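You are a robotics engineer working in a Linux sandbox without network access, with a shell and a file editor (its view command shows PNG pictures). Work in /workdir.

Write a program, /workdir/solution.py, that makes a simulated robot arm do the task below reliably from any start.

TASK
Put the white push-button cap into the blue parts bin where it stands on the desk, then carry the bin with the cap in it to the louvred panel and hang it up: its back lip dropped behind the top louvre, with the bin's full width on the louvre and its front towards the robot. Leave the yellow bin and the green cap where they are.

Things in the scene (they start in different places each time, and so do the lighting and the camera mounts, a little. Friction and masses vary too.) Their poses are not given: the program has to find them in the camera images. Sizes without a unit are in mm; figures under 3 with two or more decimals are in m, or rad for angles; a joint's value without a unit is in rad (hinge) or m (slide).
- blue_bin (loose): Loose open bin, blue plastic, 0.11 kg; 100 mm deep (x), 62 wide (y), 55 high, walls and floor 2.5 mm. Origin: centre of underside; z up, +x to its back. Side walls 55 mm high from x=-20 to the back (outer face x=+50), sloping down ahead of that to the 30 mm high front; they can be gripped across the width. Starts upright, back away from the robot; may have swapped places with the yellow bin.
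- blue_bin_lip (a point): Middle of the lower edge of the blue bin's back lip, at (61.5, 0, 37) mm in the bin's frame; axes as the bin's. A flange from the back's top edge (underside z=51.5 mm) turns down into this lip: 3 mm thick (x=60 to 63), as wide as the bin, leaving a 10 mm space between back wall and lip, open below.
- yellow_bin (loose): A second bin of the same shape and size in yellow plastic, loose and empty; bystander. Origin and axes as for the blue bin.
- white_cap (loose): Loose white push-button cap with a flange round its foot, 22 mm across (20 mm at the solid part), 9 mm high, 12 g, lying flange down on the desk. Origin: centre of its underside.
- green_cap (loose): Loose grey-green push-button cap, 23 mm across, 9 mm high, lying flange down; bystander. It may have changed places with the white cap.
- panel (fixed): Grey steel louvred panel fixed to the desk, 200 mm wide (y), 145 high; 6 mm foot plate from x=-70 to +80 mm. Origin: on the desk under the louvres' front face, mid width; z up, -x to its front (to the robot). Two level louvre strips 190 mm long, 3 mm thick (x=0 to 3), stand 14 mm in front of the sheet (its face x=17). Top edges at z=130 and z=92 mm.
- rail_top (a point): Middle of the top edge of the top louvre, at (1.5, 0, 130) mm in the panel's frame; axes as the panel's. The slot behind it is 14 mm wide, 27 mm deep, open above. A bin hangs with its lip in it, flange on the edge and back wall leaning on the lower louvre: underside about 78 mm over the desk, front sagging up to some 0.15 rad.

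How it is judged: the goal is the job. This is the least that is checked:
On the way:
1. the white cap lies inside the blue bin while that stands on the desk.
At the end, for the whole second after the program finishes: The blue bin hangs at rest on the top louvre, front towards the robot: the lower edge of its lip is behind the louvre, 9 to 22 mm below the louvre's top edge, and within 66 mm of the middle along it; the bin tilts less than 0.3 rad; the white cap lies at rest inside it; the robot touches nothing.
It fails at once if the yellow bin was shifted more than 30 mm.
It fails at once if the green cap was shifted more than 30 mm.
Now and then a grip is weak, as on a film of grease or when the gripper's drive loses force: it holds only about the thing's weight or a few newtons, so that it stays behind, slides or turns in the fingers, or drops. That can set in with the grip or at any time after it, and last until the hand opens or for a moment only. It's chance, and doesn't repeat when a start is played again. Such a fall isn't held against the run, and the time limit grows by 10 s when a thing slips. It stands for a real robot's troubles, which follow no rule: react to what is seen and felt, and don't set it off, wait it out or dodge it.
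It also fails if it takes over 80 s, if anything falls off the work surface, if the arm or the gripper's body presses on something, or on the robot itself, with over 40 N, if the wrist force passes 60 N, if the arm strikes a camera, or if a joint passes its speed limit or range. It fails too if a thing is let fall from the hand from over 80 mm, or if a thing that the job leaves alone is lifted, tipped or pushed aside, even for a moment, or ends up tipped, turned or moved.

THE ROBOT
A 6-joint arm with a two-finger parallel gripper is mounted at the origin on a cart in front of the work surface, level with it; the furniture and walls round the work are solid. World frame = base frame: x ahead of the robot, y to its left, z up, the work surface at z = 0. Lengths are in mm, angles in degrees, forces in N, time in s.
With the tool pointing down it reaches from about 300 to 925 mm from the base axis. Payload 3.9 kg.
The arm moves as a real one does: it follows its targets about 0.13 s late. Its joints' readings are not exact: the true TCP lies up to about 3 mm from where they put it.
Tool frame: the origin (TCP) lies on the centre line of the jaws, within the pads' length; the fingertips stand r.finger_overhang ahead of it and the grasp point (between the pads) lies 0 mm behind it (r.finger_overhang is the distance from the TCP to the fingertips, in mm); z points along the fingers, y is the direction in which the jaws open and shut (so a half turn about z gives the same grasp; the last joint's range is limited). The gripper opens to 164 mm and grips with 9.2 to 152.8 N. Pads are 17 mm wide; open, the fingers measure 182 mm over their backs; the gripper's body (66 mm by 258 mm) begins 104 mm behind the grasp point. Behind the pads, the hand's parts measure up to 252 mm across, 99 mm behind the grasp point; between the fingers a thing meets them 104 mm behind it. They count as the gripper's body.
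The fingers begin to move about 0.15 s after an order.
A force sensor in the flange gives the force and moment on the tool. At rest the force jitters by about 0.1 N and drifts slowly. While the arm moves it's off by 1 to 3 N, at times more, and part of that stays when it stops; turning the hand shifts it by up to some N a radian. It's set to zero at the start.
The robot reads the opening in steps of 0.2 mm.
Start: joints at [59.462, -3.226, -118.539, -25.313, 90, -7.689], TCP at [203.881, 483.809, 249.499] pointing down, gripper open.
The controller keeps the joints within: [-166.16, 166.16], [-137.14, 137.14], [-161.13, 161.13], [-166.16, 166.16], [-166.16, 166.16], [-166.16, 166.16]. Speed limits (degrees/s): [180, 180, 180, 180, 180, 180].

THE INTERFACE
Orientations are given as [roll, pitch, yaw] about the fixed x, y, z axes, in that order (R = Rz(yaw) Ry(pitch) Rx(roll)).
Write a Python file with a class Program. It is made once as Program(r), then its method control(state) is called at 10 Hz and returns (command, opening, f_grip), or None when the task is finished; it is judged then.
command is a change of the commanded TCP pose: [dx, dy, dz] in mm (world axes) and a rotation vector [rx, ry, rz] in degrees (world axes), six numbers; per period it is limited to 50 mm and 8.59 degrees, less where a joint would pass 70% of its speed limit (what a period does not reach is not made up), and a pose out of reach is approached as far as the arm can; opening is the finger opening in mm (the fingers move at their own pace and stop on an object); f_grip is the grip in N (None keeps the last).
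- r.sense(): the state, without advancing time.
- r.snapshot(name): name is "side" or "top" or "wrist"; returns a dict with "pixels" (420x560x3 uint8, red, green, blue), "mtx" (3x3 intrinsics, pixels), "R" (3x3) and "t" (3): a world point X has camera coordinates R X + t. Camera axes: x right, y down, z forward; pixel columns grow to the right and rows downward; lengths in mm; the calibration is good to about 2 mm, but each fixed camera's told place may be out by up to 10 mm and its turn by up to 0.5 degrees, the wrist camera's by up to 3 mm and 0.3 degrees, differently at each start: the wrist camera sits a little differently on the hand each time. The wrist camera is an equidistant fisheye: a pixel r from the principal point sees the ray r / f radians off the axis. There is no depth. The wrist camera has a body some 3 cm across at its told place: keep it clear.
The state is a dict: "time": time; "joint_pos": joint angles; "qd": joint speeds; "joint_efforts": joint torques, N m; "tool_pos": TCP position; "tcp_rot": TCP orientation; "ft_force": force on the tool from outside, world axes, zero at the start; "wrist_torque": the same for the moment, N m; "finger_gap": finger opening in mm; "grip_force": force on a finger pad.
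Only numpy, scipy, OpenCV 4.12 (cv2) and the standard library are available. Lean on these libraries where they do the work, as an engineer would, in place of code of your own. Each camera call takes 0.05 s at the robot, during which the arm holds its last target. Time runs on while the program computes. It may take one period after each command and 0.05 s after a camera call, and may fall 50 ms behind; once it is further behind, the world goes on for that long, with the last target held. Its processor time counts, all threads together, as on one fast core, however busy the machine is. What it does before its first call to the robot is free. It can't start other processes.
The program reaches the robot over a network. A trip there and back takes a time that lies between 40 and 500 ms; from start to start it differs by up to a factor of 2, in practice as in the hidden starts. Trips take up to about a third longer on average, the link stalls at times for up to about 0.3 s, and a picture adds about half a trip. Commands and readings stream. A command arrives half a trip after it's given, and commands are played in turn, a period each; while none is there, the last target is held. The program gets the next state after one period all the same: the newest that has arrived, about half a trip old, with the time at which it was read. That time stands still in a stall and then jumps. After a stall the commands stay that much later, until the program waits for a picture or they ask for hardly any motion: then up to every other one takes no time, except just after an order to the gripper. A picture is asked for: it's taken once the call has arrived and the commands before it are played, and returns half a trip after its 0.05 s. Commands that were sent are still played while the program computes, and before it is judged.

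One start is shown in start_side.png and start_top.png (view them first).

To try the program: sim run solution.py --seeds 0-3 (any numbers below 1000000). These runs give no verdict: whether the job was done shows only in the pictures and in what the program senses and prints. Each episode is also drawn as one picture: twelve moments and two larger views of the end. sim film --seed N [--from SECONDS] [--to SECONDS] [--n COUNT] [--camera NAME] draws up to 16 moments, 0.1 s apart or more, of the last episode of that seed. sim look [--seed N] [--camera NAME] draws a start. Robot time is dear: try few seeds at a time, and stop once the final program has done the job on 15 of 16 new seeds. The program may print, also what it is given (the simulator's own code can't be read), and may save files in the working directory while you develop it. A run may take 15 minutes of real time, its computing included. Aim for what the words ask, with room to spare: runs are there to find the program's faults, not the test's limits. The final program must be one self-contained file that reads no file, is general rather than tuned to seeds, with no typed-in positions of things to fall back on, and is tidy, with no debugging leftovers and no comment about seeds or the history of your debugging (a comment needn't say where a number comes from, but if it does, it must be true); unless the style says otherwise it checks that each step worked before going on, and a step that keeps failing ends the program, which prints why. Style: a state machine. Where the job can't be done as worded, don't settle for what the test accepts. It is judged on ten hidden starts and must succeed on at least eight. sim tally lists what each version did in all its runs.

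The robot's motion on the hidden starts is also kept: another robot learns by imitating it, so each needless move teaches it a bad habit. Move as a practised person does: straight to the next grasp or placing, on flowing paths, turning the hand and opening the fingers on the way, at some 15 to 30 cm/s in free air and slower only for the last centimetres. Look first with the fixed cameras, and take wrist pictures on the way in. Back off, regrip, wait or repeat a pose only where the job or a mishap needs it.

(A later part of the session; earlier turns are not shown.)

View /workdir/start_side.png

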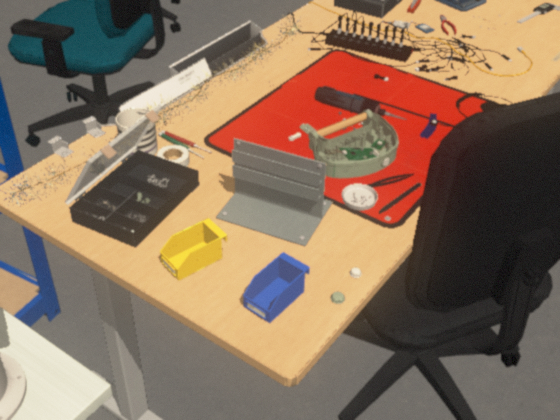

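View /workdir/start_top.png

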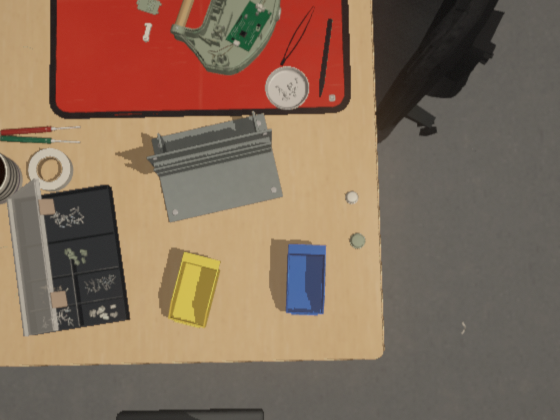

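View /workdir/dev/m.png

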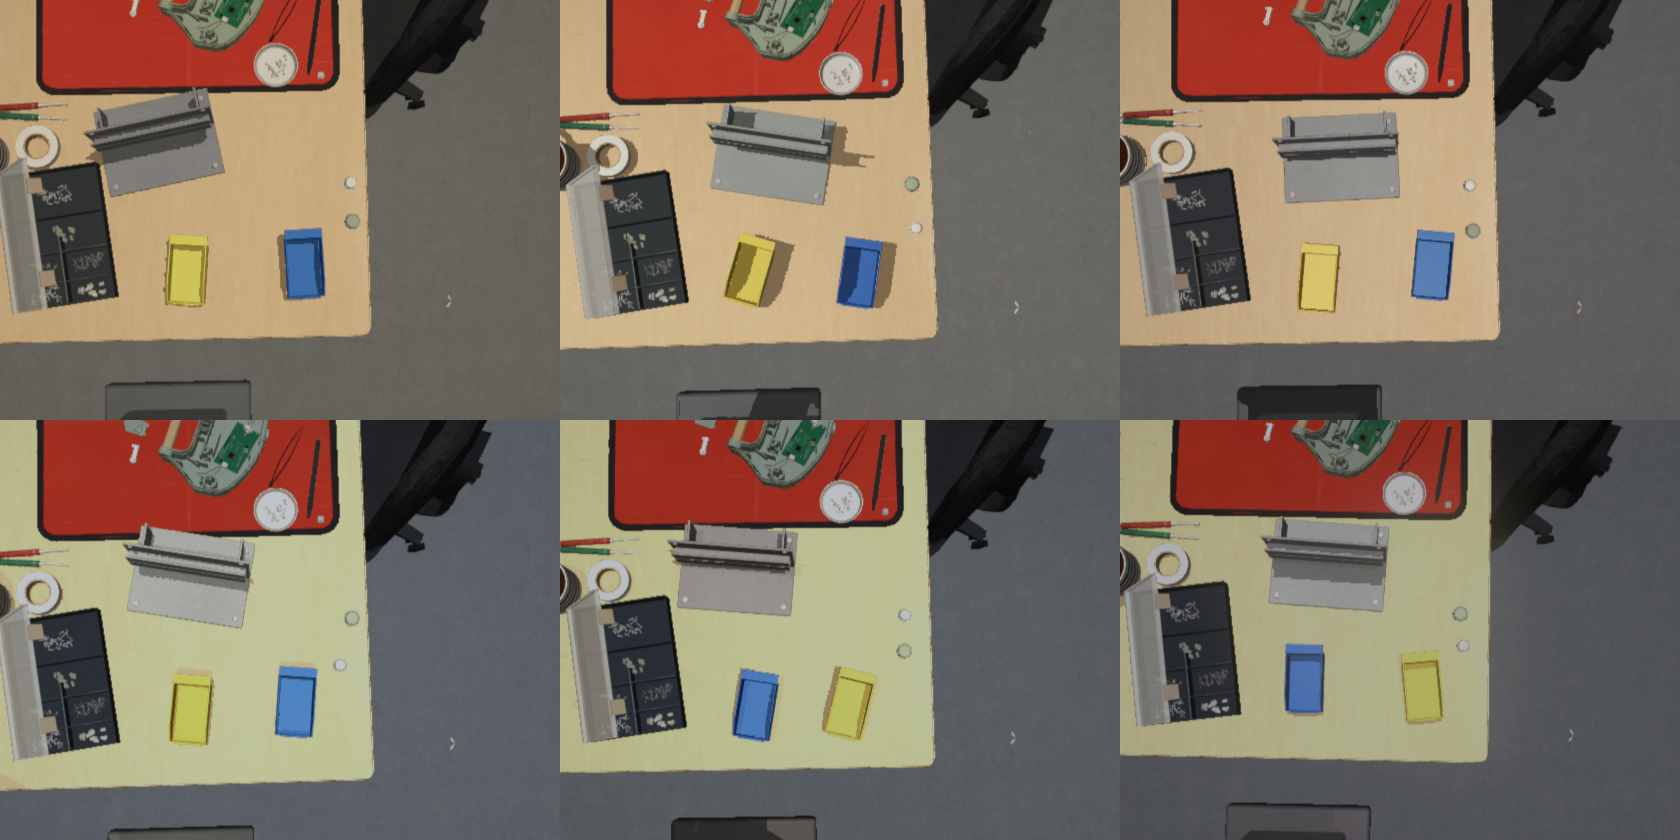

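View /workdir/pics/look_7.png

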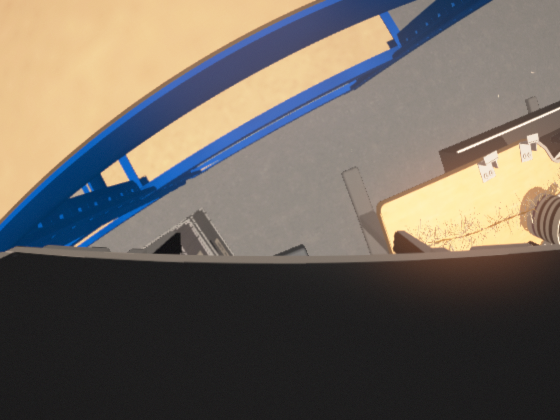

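```bash
cd /workdir; cat > dev/snap.py <<'E'
import numpy as np, pickle, time, os
np.set_printoptions(precision=3,suppress=True)
class Program:
    def __init__(s,r):
        s.r=r
        st=r.sense(); print(st, r.finger_overhang,[a for a in dir(r) if a[0]!='_'])
        d={'state':st}
        for n in ('top','side','wrist'):
            d[n]=r.snapshot(n); c=d[n]
            print(n,list(c),c['mtx'],c['R'],-c['R'].T@c['t'],r.sense()['time'])
        pickle.dump(d,open('/workdir/data/snap_%d.pkl'%time.time_ns(),'wb'))
    def control(s,st): return None
E
sim run dev/snap.py --seeds 1-2; ls data
```

```text
seed 1: ran (2.23 s)
  peaks (forces smoothed over 0.04 s; joint_speed as a share of its limit): {'wrist_N': 0.04, 'joint_speed': 0.0}
  printed:
    {'time': 0.0, 'joint_pos': array([  59.462,   -3.221, -118.576,  -25.29 ,   90.001,   -7.688]), 'qd': array([-0.014, -0.004, -0.079, -0.012,  0.109,  0.079]), 'joint_efforts': array([  0.053, -31.383,  29.54 ,  -7.833,   0.037,   0.049]), 'tool_pos': array([203.67 , 483.465, 249.022]), 'tcp_rot': array([-179.991,    0.063,   67.15 ]), 'ft_force': array([0., 0., 0.]), 'wrist_torque': array([0.009, 0.006, 0.003]), 'grip_force': 0.0, 'finger_gap': 164.052} 11.0 ['PlanningError', 'finger_overhang', 'sense', 'snapshot']
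    top ['pixels', 'mtx', 'R', 't'] [[823.756   0.    262.524]
     [  0.    823.756 210.912]
     [  0.      0.      1.   ]] [[-0.019 -1.     0.003]
     [-0.997  0.019 -0.071]
     [ 0.071 -0.004 -0.997]] [ 437.145 -193.153 1404.089] 0.2083
    side ['pixels', 'mtx', 'R', 't'] [[717.529   0.    274.251]
     [  0.    717.529 206.165]
     [  0.      0.      1.   ]] [[ 0.557 -0.831 -0.007]
     [-0.552 -0.363 -0.751]
     [ 0.621  0.422 -0.661]] [-273.527 -785.273  956.311] 0.5083
    wrist ['pixels', 'mtx', 'R', 't'] [[325.192   0.    279.744]
     [  0.    325.192 210.852]
     [  0.      0.      1.   ]] [[ 0.922 -0.388 -0.   ]
     [-0.38  -0.903  0.201]
     [-0.078 -0.186 -0.98 ]] [223.576 550.312 471.861] 0.8417
seed 2: ran (2.4 s)
  peaks (forces smoothed over 0.04 s; joint_speed as a share of its limit): {'wrist_N': 0.04, 'joint_speed': 0.0}
  printed:
    {'time': 0.0, 'joint_pos': array([  59.465,   -3.221, -118.574,  -25.289,   89.999,   -7.687]), 'qd': array([-0.026, -0.063,  0.061,  0.026,  0.064, -0.072]), 'joint_efforts': array([  0.042, -31.43 ,  29.512,  -7.842,  -0.016,  -0.038]), 'tool_pos': array([203.657, 483.47 , 249.027]), 'tcp_rot': array([-179.993,    0.064,   67.151]), 'ft_force': array([0., 0., 0.]), 'wrist_torque': array([-0.   ,  0.001,  0.001]), 'grip_force': 0.0, 'finger_gap': 164.052} 11.0 ['PlanningError', 'finger_overhang', 'sense', 'snapshot']
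    top ['pixels', 'mtx', 'R', 't'] [[823.756   0.    262.524]
     [  0.    823.756 210.912]
     [  0.      0.      1.   ]] [[-0.03  -1.    -0.007]
     [-0.995  0.03  -0.094]
     [ 0.094  0.004 -0.996]] [ 426.924 -202.59  1437.427] 0.2833
    side ['pixels', 'mtx', 'R', 't'] [[717.529   0.    274.251]
     [  0.    717.529 206.165]
     [  0.      0.      1.   ]] [[ 0.574 -0.819 -0.017]
     [-0.522 -0.349 -0.778]
     [ 0.631  0.456 -0.627]] [-267.342 -787.862  952.106] 0.6417
    wrist ['pixels', 'mtx', 'R', 't'] [[325.192   0.    279.744]
     [  0.    325.192 210.852]
     [  0.      0.      1.   ]] [[ 0.922 -0.388 -0.   ]
     [-0.38  -0.903  0.201]
     [-0.078 -0.186 -0.98 ]] [223.58  550.311 471.863] 1.0083
2 run
snap_1799216520115188686.pkl
snap_1799216520166321727.pkl
```

```bash
cd /workdir; cat > dev/a.py <<'E'
import pickle,glob,cv2,numpy as np
np.set_printoptions(precision=1,suppress=True)
f=sorted(glob.glob('data/snap_*'))
D=[pickle.load(open(x,'rb')) for x in f]
def bp(c,u,v,z):
    o=-c['R'].T@c['t']; d=c['R'].T@np.linalg.solve(c['mtx'],[u,v,1]); return o+d*(z-o[2])/d[2]
for d in D:
    c=d['top']; print(-c['R'].T@c['t'])
    for n,p in dict(w=(350,182,5),g=(352,221,5),b=(304,268,30),y=(187,275,30),p1=(111,196,6),p2=(223,172,6),edge=(370,333,0),box=(118,295,40),mat=(200,92,0)).items(): print(n,bp(c,*p))
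d=D[0]
a=cv2.resize(d['top']['pixels'][60:340,60:400,::-1],None,fx=3,fy=3,interpolation=cv2.INTER_CUBIC)
b=cv2.resize(d['side']['pixels'][100:380,130:410,::-1],None,fx=3,fy=3,interpolation=cv2.INTER_CUBIC)
cv2.imwrite('dev/m.png',np.hstack([a,b]))
E
python3 dev/a.py
```

View /workdir/dev/m.png

```text
[ 426.9 -202.6 1437.4]
w [ 607.9 -351.7    5. ]
g [ 539.3 -352.5    5. ]
b [ 459.6 -264.9   30. ]
y [453.7 -65.2  30. ]
p1 [596.   67.3   6. ]
p2 [ 632.3 -129.9    6. ]
edge [ 344.9 -376.3    0. ]
box [423.3  51.2  40. ]
mat [777.9 -92.3   0. ]
[ 437.1 -193.2 1404.1]
w [ 582.8 -348.9    5. ]
g [ 516.1 -350.6    5. ]
b [ 437.9 -265.7   30. ]
y [430. -71.  30.]
p1 [566.5  58.8   6. ]
p2 [ 604.  -132.5    6. ]
edge [ 326.1 -376.5    0. ]
box [399.4  42.2  40. ]
mat [744.3 -94.7   0. ]
```

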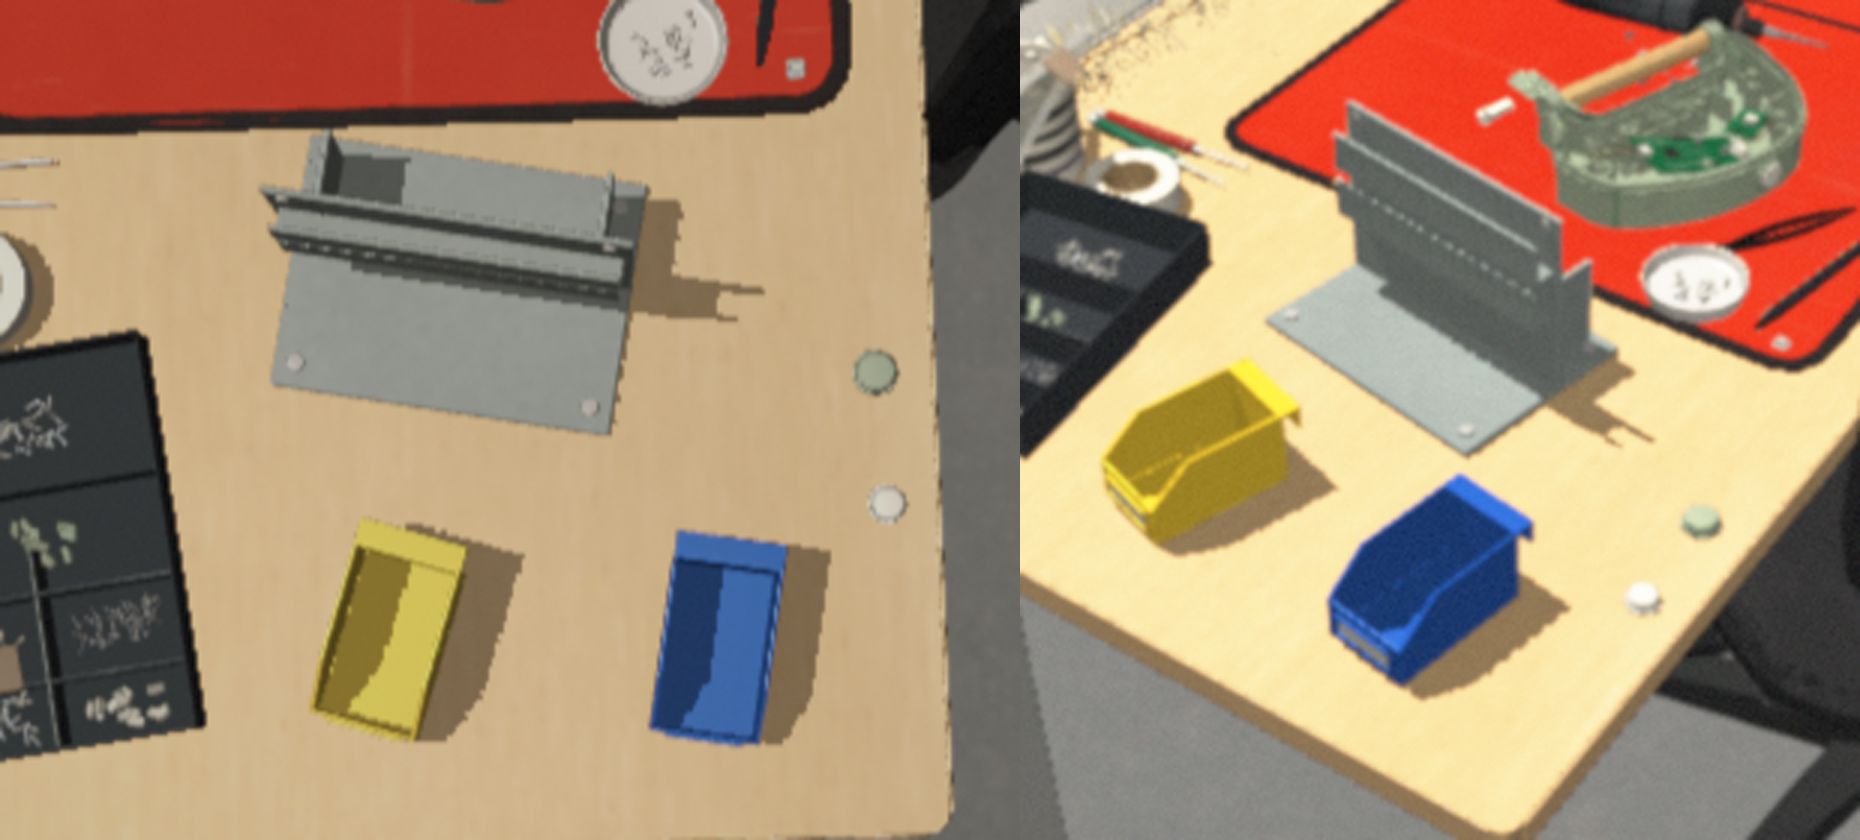

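```bash
cd /workdir; cat > dev/survey.py <<'E'
import numpy as np, pickle, time, cv2
from scipy.spatial.transform import Rotation as Ro
np.set_printoptions(precision=2,suppress=True,linewidth=200)
class Program:
    def __init__(s,r):
        s.r=r; s.g=s.run(); s.D=[]; s.open=164
    def snap(s,tag,*names):
        for n in names:
            c=s.r.snapshot(n); s.D.append((tag,n,c,s.r.sense(),s.p.copy(),s.yaw))
    def go(s,p,yaw,v=280,op=None,wait=4):
        if op is not None: s.open=op
        p0,y0=s.p.copy(),s.yaw; p=np.array(p,float)
        n=int(max(np.linalg.norm(p-p0)/v*15,abs(yaw-y0)/4,3))
        for i in range(1,n+1):
            a=.5-.5*np.cos(np.pi*i/n); q=p0+a*(p-p0); y=y0+a*(yaw-y0)
            c=np.r_[q-s.p,0,0,y-s.yaw]; s.p,s.yaw=q,y
            yield c
        for i in range(wait): yield np.zeros(6)
    def run(s):
        s.p=s.st['tool_pos'].copy(); s.yaw=s.st['tcp_rot'][2]
        s.snap('start','top','side')
        yield from s.go([520,-330,150],0,op=164); s.snap('open','wrist','side','top')
        yield from s.go([540,-350,70],0,op=40); s.snap('cap','wrist','side')
        yield from s.go([450,-265,110],0,op=20); s.snap('bin','wrist','side')
        yield from s.go([460,-265,75],0,op=90); s.snap('bin2','wrist','side')
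        yield from s.go([500,-200,150],0,op=62,wait=0)
        yield from s.go([590,-45,140],0,op=62); s.snap('panel','wrist','side','top')
        yield from s.go([560,-200,120],0,op=20,wait=0)
        yield from s.go([560,-200,17],0,op=20); s.snap('low','wrist','side')
        f0=s.st['ft_force'].copy()
        for i in range(60):
            s.p[2]-=.25
            yield np.array([0,0,-.25,0,0,0])
            print(round(s.st['time'],2),s.p[2].round(2),s.st['tool_pos'],s.st['ft_force'],s.st['joint_pos'][-1])
            if s.st['ft_force'][2]-f0[2]>8: break
        for i in range(8):
            yield np.zeros(6)
            print(round(s.st['time'],2),s.p[2].round(2),s.st['tool_pos'],s.st['ft_force'])
        yield from s.go([560,-200,60],0,op=20)
        for op in (100,20):
          s.open=op
          for i in range(14):
            yield np.zeros(6); print(op,round(s.st['time'],2),s.st['finger_gap'],end=' | ')
        f='/workdir/data/surv_%d.pkl'%time.time_ns(); print(f); pickle.dump(s.D,open(f,'wb'))
    def control(s,st):
        s.st=st
        c=next(s.g,None)
        return None if c is None else (c,s.open,20)
E
sim run dev/survey.py --seeds 1-1;  sim run dev/survey.py --seeds 5-5
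```

```text
seed 1: ran (24.07 s)
  peaks (forces smoothed over 0.04 s; joint_speed as a share of its limit): {'wrist_N': 32.94, 'joint_speed': 0.27}
  printed:
    16.07 16.75 [ 560.27 -199.61   17.52] [-6.25 -0.16  0.14] -26.397838399607
    16.18 16.5 [ 560.27 -199.64   17.53] [-6.36 -0.46  0.25] -26.397415022112863
    16.27 16.25 [ 560.25 -199.6    17.42] [-6.27 -0.21  0.33] -26.395968641833452
    16.38 16.0 [ 560.24 -199.64   17.22] [-6.33 -0.44  0.69] -26.396667715346833
    16.48 15.75 [ 560.21 -199.62   16.95] [-6.45 -0.32  0.23] -26.39976159231518
    16.57 15.5 [ 560.21 -199.62   16.74] [-6.54 -0.28  0.3 ] -26.397668007227917
    16.68 15.25 [ 560.21 -199.66   16.48] [-6.63 -0.23  0.3 ] -26.400901830731193
    16.77 15.0 [ 560.2  -199.63   16.22] [-6.21 -0.4   0.37] -26.399247910819753
    16.88 14.75 [ 560.23 -199.64   15.99] [-6.5  -0.29  0.39] -26.396535908854293
    16.98 14.5 [ 560.24 -199.69   15.79] [-6.32 -0.32  0.26] -26.39815725417245
    17.07 14.25 [ 560.22 -199.67   15.54] [-6.52 -0.32  0.28] -26.397694093384757
    17.18 14.0 [ 560.2  -199.66   15.27] [-6.25  0.03  0.3 ] -26.39740975140689
    17.27 13.75 [ 560.21 -199.65   15.03] [-6.5   0.06  0.93] -26.396542562301313
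    17.38 13.5 [ 560.21 -199.66   14.78] [-6.22 -0.12  0.14] -26.397768199430075
    17.47 13.25 [ 560.21 -199.63   14.54] [-6.11 -0.01  0.47] -26.399320220308656
    17.58 13.0 [ 560.24 -199.64   14.28] [-5.79 -0.07  0.43] -26.398401406596317
    17.68 12.75 [ 560.22 -199.65   14.02] [-6.41 -0.01  0.17] -26.399115476237053
    17.77 12.5 [ 560.22 -199.67   13.8 ] [-6.14  0.21  0.45] -26.39925482037362
    17.88 12.25 [ 560.22 -199.65   13.53] [-6.09 -0.09  0.47] -26.399975850136002
    17.98 12.0 [ 560.21 -199.64   13.27] [-6.24  0.13  0.61] -26.39765847048016
    18.07 11.75 [ 560.27 -199.67   13.11] [-6.18  0.33  0.63] -26.399710704475932
    18.16 11.5 [ 560.2  -199.62   12.81] [-6.19 -0.25  0.63] -26.399810118712736
    18.28 11.25 [ 560.23 -199.67   12.71] [-12.28   2.66  11.27] -26.406442704183828
    18.38 11.25 [ 560.28 -199.65   12.71] [-16.11   4.31  17.05]
    18.45 11.25 [ 560.27 -199.69   12.68] [-19.53   6.16  21.65]
    18.57 11.25 [ 560.32 -199.71   12.7 ] [-23.02   7.74  27.5 ]
    18.67 11.25 [ 560.3  -199.68   12.65] [-23.18   7.62  27.43]
    18.78 11.25 [ 560.31 -199.72   12.68] [-23.3   7.9  27.6]
    18.88 11.25 [ 560.3  -199.66   12.66] [-23.32   7.85  27.49]
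    18.98 11.25 [ 560.3  -199.72   12.66] [-23.17   7.77  27.65]
    19.05 11.25 [ 560.28 -199.68   12.66] [-22.93   8.24  27.52]
    100 19.88 19.964 | 100 19.98 19.964 | 100 20.08 19.964 | 100 20.18 23.219 | 100 20.27 34.937 | 100 20.38 50.778 | 100 20.48 66.836 | 100 20.57 80.50699999999999 | 100 20.68 95.04599999999999 | 100 20.77 99.38599999999998 | 100 20.88 99.82 | 100 20.98 100.037 | 100 21.07 100.037 | 100 21.18 100.037 | 20 21.25 100.037 | 20 21.37 100.037 | 20 21.48 100.037 | 20 21.58 95.914 | 20 21.68 83.76199999999999 | 20 21.78 67.92099999999999 | 20 21.88 54.25 | 20 21.97 40.57899999999999 | 20 22.07 24.955 | 20 22.18 20.615 | 20 22.27 20.180999999999997 | 20 22.38 19.964 | 20 22.45 19.964 | 20 22.55 19.964 | /workdir/data/surv_1799216656802762628.pkl
seed 1 drawn, picture: /workdir/pics/film_3_1.png
1 run
seed 5: ran (25.83 s)
  peaks (forces smoothed over 0.04 s; joint_speed as a share of its limit): {'wrist_N': 33.93, 'joint_speed': 0.27}
  printed:
    17.75 16.75 [ 560.25 -199.65   17.48] [ 3.79 -1.07 -0.38] -26.396571732129527
    17.86 16.5 [ 560.2  -199.7    17.46] [ 3.41 -1.21 -0.35] -26.3912578271813
    17.93 16.25 [ 560.25 -199.67   17.5 ] [ 3.52 -1.48 -0.13] -26.39226163624278
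    18.05 16.0 [ 560.25 -199.71   17.35] [ 3.9  -0.9   0.25] -26.39361988739555
    18.15 15.75 [ 560.29 -199.71   17.15] [ 3.38 -1.45  0.  ] -26.39513727260041
    18.25 15.5 [ 560.21 -199.66   16.88] [ 3.57 -1.42 -0.18] -26.39431849082359
    18.32 15.25 [ 560.18 -199.66   16.7 ] [ 3.4  -1.25 -0.02] -26.396812903983534
    18.45 15.0 [ 560.21 -199.67   16.44] [ 3.4  -1.1   0.24] -26.393127243878173
    18.52 14.75 [ 560.22 -199.68   16.23] [ 3.84 -1.03  0.23] -26.397439865008213
    18.65 14.5 [ 560.23 -199.69   15.92] [ 3.46 -1.27  0.56] -26.39433523139677
    18.76 14.25 [ 560.25 -199.7    15.68] [ 3.52 -1.48  0.41] -26.393266551724373
    18.83 14.0 [ 560.22 -199.67   15.47] [ 3.25 -1.2   0.41] -26.3927860163935
    18.96 13.75 [ 560.21 -199.66   15.15] [ 3.58 -0.74  0.45] -26.39276904585363
    19.04 13.5 [ 560.22 -199.69   14.96] [ 3.59 -1.2   0.5 ] -26.39130376906246
    19.14 13.25 [ 560.21 -199.66   14.68] [ 3.54 -1.23  0.56] -26.39657843434053
    19.26 13.0 [ 560.22 -199.66   14.4 ] [ 3.36 -1.42  0.48] -26.396294992670683
    19.36 12.75 [ 560.25 -199.69   14.16] [ 3.47 -0.94  0.58] -26.394408737094167
    19.45 12.5 [ 560.18 -199.64   13.86] [ 3.69 -0.92  0.86] -26.391972276921635
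    19.55 12.25 [ 560.23 -199.66   13.66] [ 4.05 -1.51  0.69] -26.394153515503017
    19.65 12.0 [ 560.22 -199.68   13.44] [ 3.94 -1.16  0.66] -26.395617206128414
    19.76 11.75 [ 560.18 -199.65   13.11] [ 3.92 -1.16  0.73] -26.39646524168323
    19.85 11.5 [ 560.26 -199.67   12.97] [ 4.01 -1.23  0.63] -26.39275944766071
    19.94 11.25 [ 560.23 -199.66   12.74] [ 0.9  -0.15  6.  ] -26.396306534021285
    20.05 11.25 [ 560.28 -199.7    12.73] [-4.08  2.3  13.41]
    20.16 11.25 [ 560.29 -199.67   12.69] [-8.48  4.25 20.31]
    20.23 11.25 [ 560.31 -199.69   12.67] [-11.36   5.79  25.12]
    20.36 11.25 [ 560.29 -199.68   12.64] [-13.61   6.79  28.64]
    20.46 11.25 [ 560.28 -199.73   12.64] [-13.79   7.05  28.45]
    20.55 11.25 [ 560.31 -199.7    12.66] [-13.83   7.    28.54]
    20.64 11.25 [ 560.29 -199.69   12.65] [-13.66   6.95  28.62]
    20.76 11.25 [ 560.32 -199.74   12.67] [-13.67   7.1   28.62]
    100 21.54 19.964 | 100 21.65 19.964 | 100 21.74 19.964 | 100 21.86 19.964 | 100 21.93 23.219 | 100 22.05 39.711 | 100 22.15 54.46699999999999 | 100 22.25 69.44 | 100 22.31 78.11999999999999 | 100 22.45 96.999 | 100 22.52 99.38599999999998 | 100 22.66 100.037 | 100 22.73 100.037 | 100 22.84 100.037 | 20 22.95 100.037 | 20 23.02 100.037 | 20 23.16 100.037 | 20 23.23 100.037 | 20 23.34 95.914 | 20 23.46 80.29 | 20 23.54 67.92099999999999 | 20 23.66 50.56099999999999 | 20 23.75 36.89 | 20 23.82 25.823 | 20 23.95 20.398 | 20 24.06 19.964 | 20 24.15 19.964 | 20 24.25 19.964 | /workdir/data/surv_1799216693669322719.pkl
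seed 5 drawn, picture: /workdir/pics/film_4_5.png
1 run
```

```bash
cd /workdir; cat > dev/a.py <<'E'
import pickle,glob,cv2,numpy as np
for k,f in enumerate(sorted(glob.glob('data/surv_*'))):
    D=pickle.load(open(f,'rb'))
    for nm in('wrist','side'):
        I=[d[2]['pixels'][...,::-1] for d in D if d[1]==nm and d[0]!='start']
        cv2.imwrite(f'dev/{nm}{k}.png',np.vstack([np.hstack(I[:3]),np.hstack(I[3:])]))
E
python3 dev/a.py
```

View /workdir/dev/wrist0.png

View /workdir/dev/side0.png

View /workdir/dev/wrist1.png

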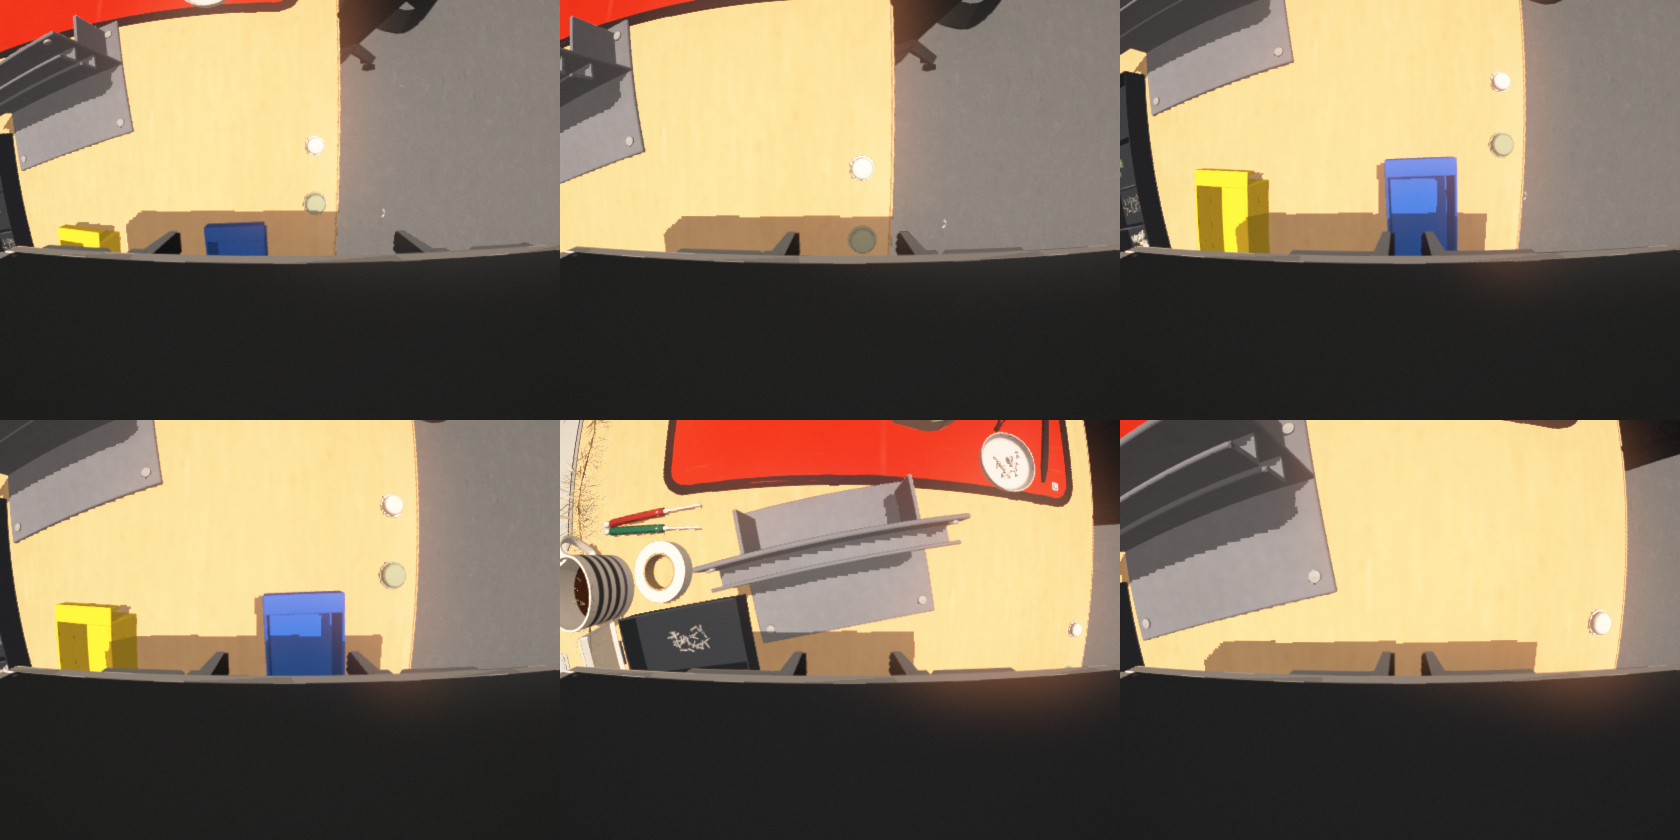

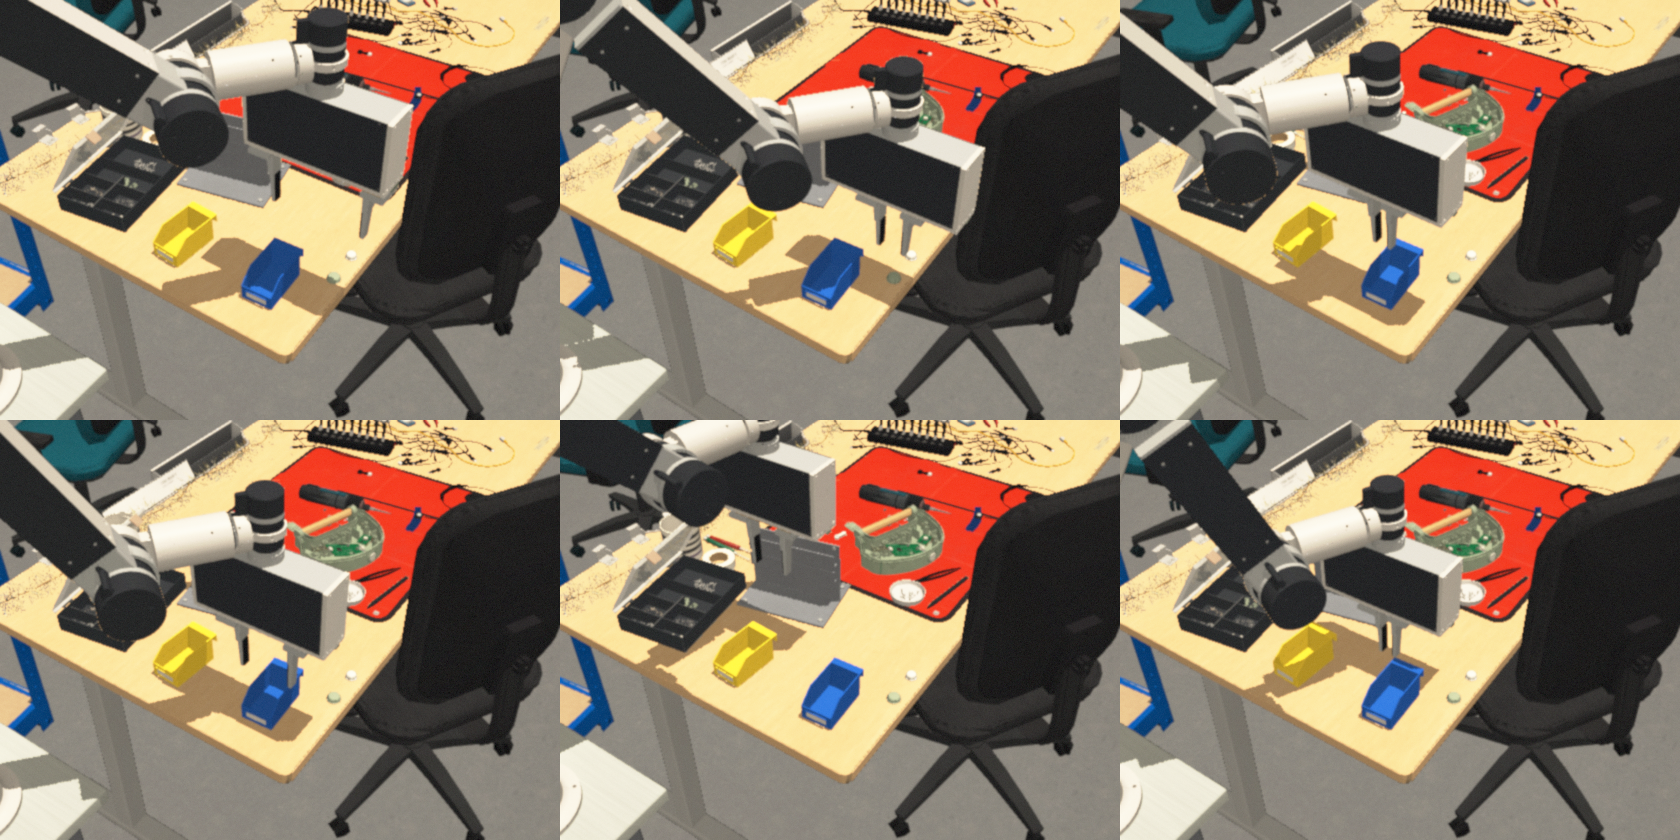

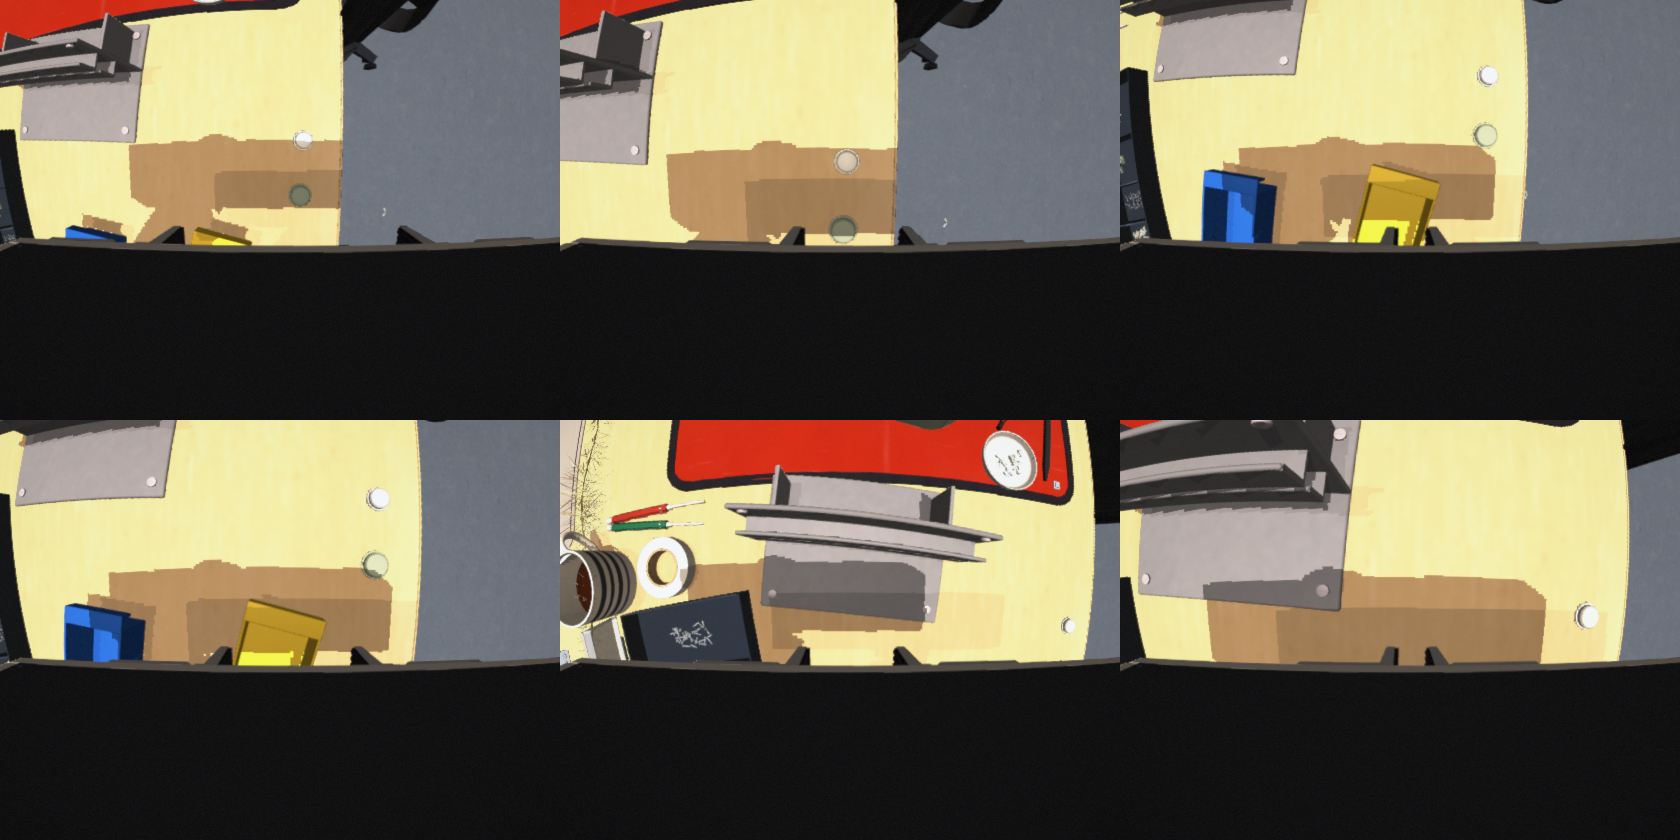

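```bash
cd /workdir; cat > dev/a.py <<'E'
import pickle,glob,cv2,numpy as np
np.set_printoptions(precision=2,suppress=True)
from scipy.spatial.transform import Rotation as Ro
S=[pickle.load(open(f,'rb')) for f in sorted(glob.glob('data/surv_*'))]
def g(k,t,n): return [d for d in S[k] if d[0]==t and d[1]==n][0]
def z(im,x,y,w,h,f): return cv2.resize(im[y:y+h,x:x+w,::-1],None,fx=f,fy=f,interpolation=cv2.INTER_CUBIC)
for D in S:
  for d in D:
    c=d[2];st=d[3]
    if d[1]=='wrist':
        R=Ro.from_euler('xyz',st['tcp_rot'],degrees=True).as_matrix()
        print(d[0],st['time'],st['finger_gap'],R.T@(-c['R'].T@c['t']-st['tool_pos']),Ro.from_matrix(c['R']@R).as_euler('xyz',degrees=True),st['tool_pos']-d[4])
    else: print(d[0],d[1],st['time'],st['tool_pos'])
print(c['R']@R)
r1=np.hstack([z(g(k,'low','wrist')[2]['pixels'],240,215,100,55,8) for k in (0,1)])
r2=np.hstack([z(g(k,'open','wrist')[2]['pixels'],370,215,100,55,8) for k in (0,1)])
r3=np.hstack([z(g(k,t,'wrist')[2]['pixels'],x,y,50,50,8) for k,t,x,y in ((0,'cap',277,143),(1,'cap',262,137),(1,'open',278,115),(0,'bin2',368,60))])
cv2.imwrite('dev/m.png',np.vstack([r1,r2,r3]))
cv2.imwrite('dev/m2.png',np.vstack([z(g(k,'panel','wrist')[2]['pixels'],120,35,340,200,4) for k in (0,1)]))
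cv2.imwrite('dev/m3.png',np.hstack([z(g(0,'open','side')[2]['pixels'],255,140,140,110,6),z(g(0,'cap','side')[2]['pixels'],280,170,140,110,6)]))
E
python3 dev/a.py
```

View /workdir/dev/m.png

View /workdir/dev/m2.png

View /workdir/dev/m3.png

```text
start top 0.2083 [203.69 483.45 249.06]
start side 0.5083 [203.65 483.45 249.04]
open 5.9667 164.052 [  69.11   -7.69 -222.93] [  0.    11.56 -89.99] [0.21 0.39 0.46]
open side 6.2583 [ 520.22 -329.64  150.48]
open top 6.5667 [ 520.21 -329.66  150.46]
cap 7.7 50.126999999999995 [  69.1    -7.64 -223.04] [  0.    11.56 -90.01] [0.29 0.26 0.79]
cap side 8.0 [ 540.28 -349.76   70.62]
bin 9.35 19.964 [  69.18   -7.41 -222.86] [  0.    11.55 -90.01] [0.26 0.22 0.42]
bin side 9.625 [ 450.21 -264.68  110.45]
bin2 10.6417 89.83800000000001 [  69.08   -7.65 -222.99] [ -0.    11.56 -90.  ] [0.29 0.28 0.72]
bin2 side 10.9333 [ 460.24 -264.66   75.53]
panel 13.0583 62.062 [  69.04   -7.57 -222.89] [ -0.01  11.56 -90.01] [0.16 0.13 0.5 ]
panel side 13.3583 [590.2  -44.71 140.48]
panel top 13.6583 [590.19 -44.65 140.46]
low 15.6917 19.964 [  69.25   -7.68 -223.18] [  0.01  11.54 -89.99] [0.5  0.29 0.84]
low side 15.975 [ 560.29 -199.65   17.57]
start top 0.4583 [203.67 483.44 249.03]
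start side 0.8583 [203.7  483.45 249.08]
open 6.3833 164.052 [  69.1    -7.69 -222.88] [ -0.    11.56 -90.  ] [0.24 0.35 0.49]
open side 6.8083 [ 520.22 -329.65  150.44]
open top 7.1917 [ 520.22 -329.68  150.45]
cap 8.4083 45.352999999999994 [  69.09   -7.65 -223.05] [ -0.    11.55 -90.01] [0.29 0.23 0.75]
cap side 8.825 [ 540.27 -349.76   70.53]
bin 10.2167 19.964 [  69.23   -7.36 -223.  ] [  0.01  11.54 -90.  ] [0.31 0.11 0.38]
bin side 10.5917 [ 450.25 -264.71  110.48]
bin2 11.75 90.05499999999999 [  69.09   -7.64 -223.05] [  0.    11.55 -90.  ] [0.27 0.3  0.61]
bin2 side 12.1583 [ 460.18 -264.7    75.45]
panel 14.3833 62.062 [  69.06   -7.56 -222.89] [ -0.    11.56 -90.01] [0.14 0.12 0.47]
panel side 14.775 [590.2  -44.71 140.43]
panel top 15.1667 [590.2  -44.72 140.46]
low 17.25 19.964 [  69.27   -7.7  -223.07] [ -0.    11.56 -89.99] [0.7  0.26 1.03]
low side 17.6083 [ 560.28 -199.67   17.53]
[[ 0.59  0.81  0.02]
 [-0.52  0.37  0.77]
 [ 0.61 -0.46  0.64]]
```

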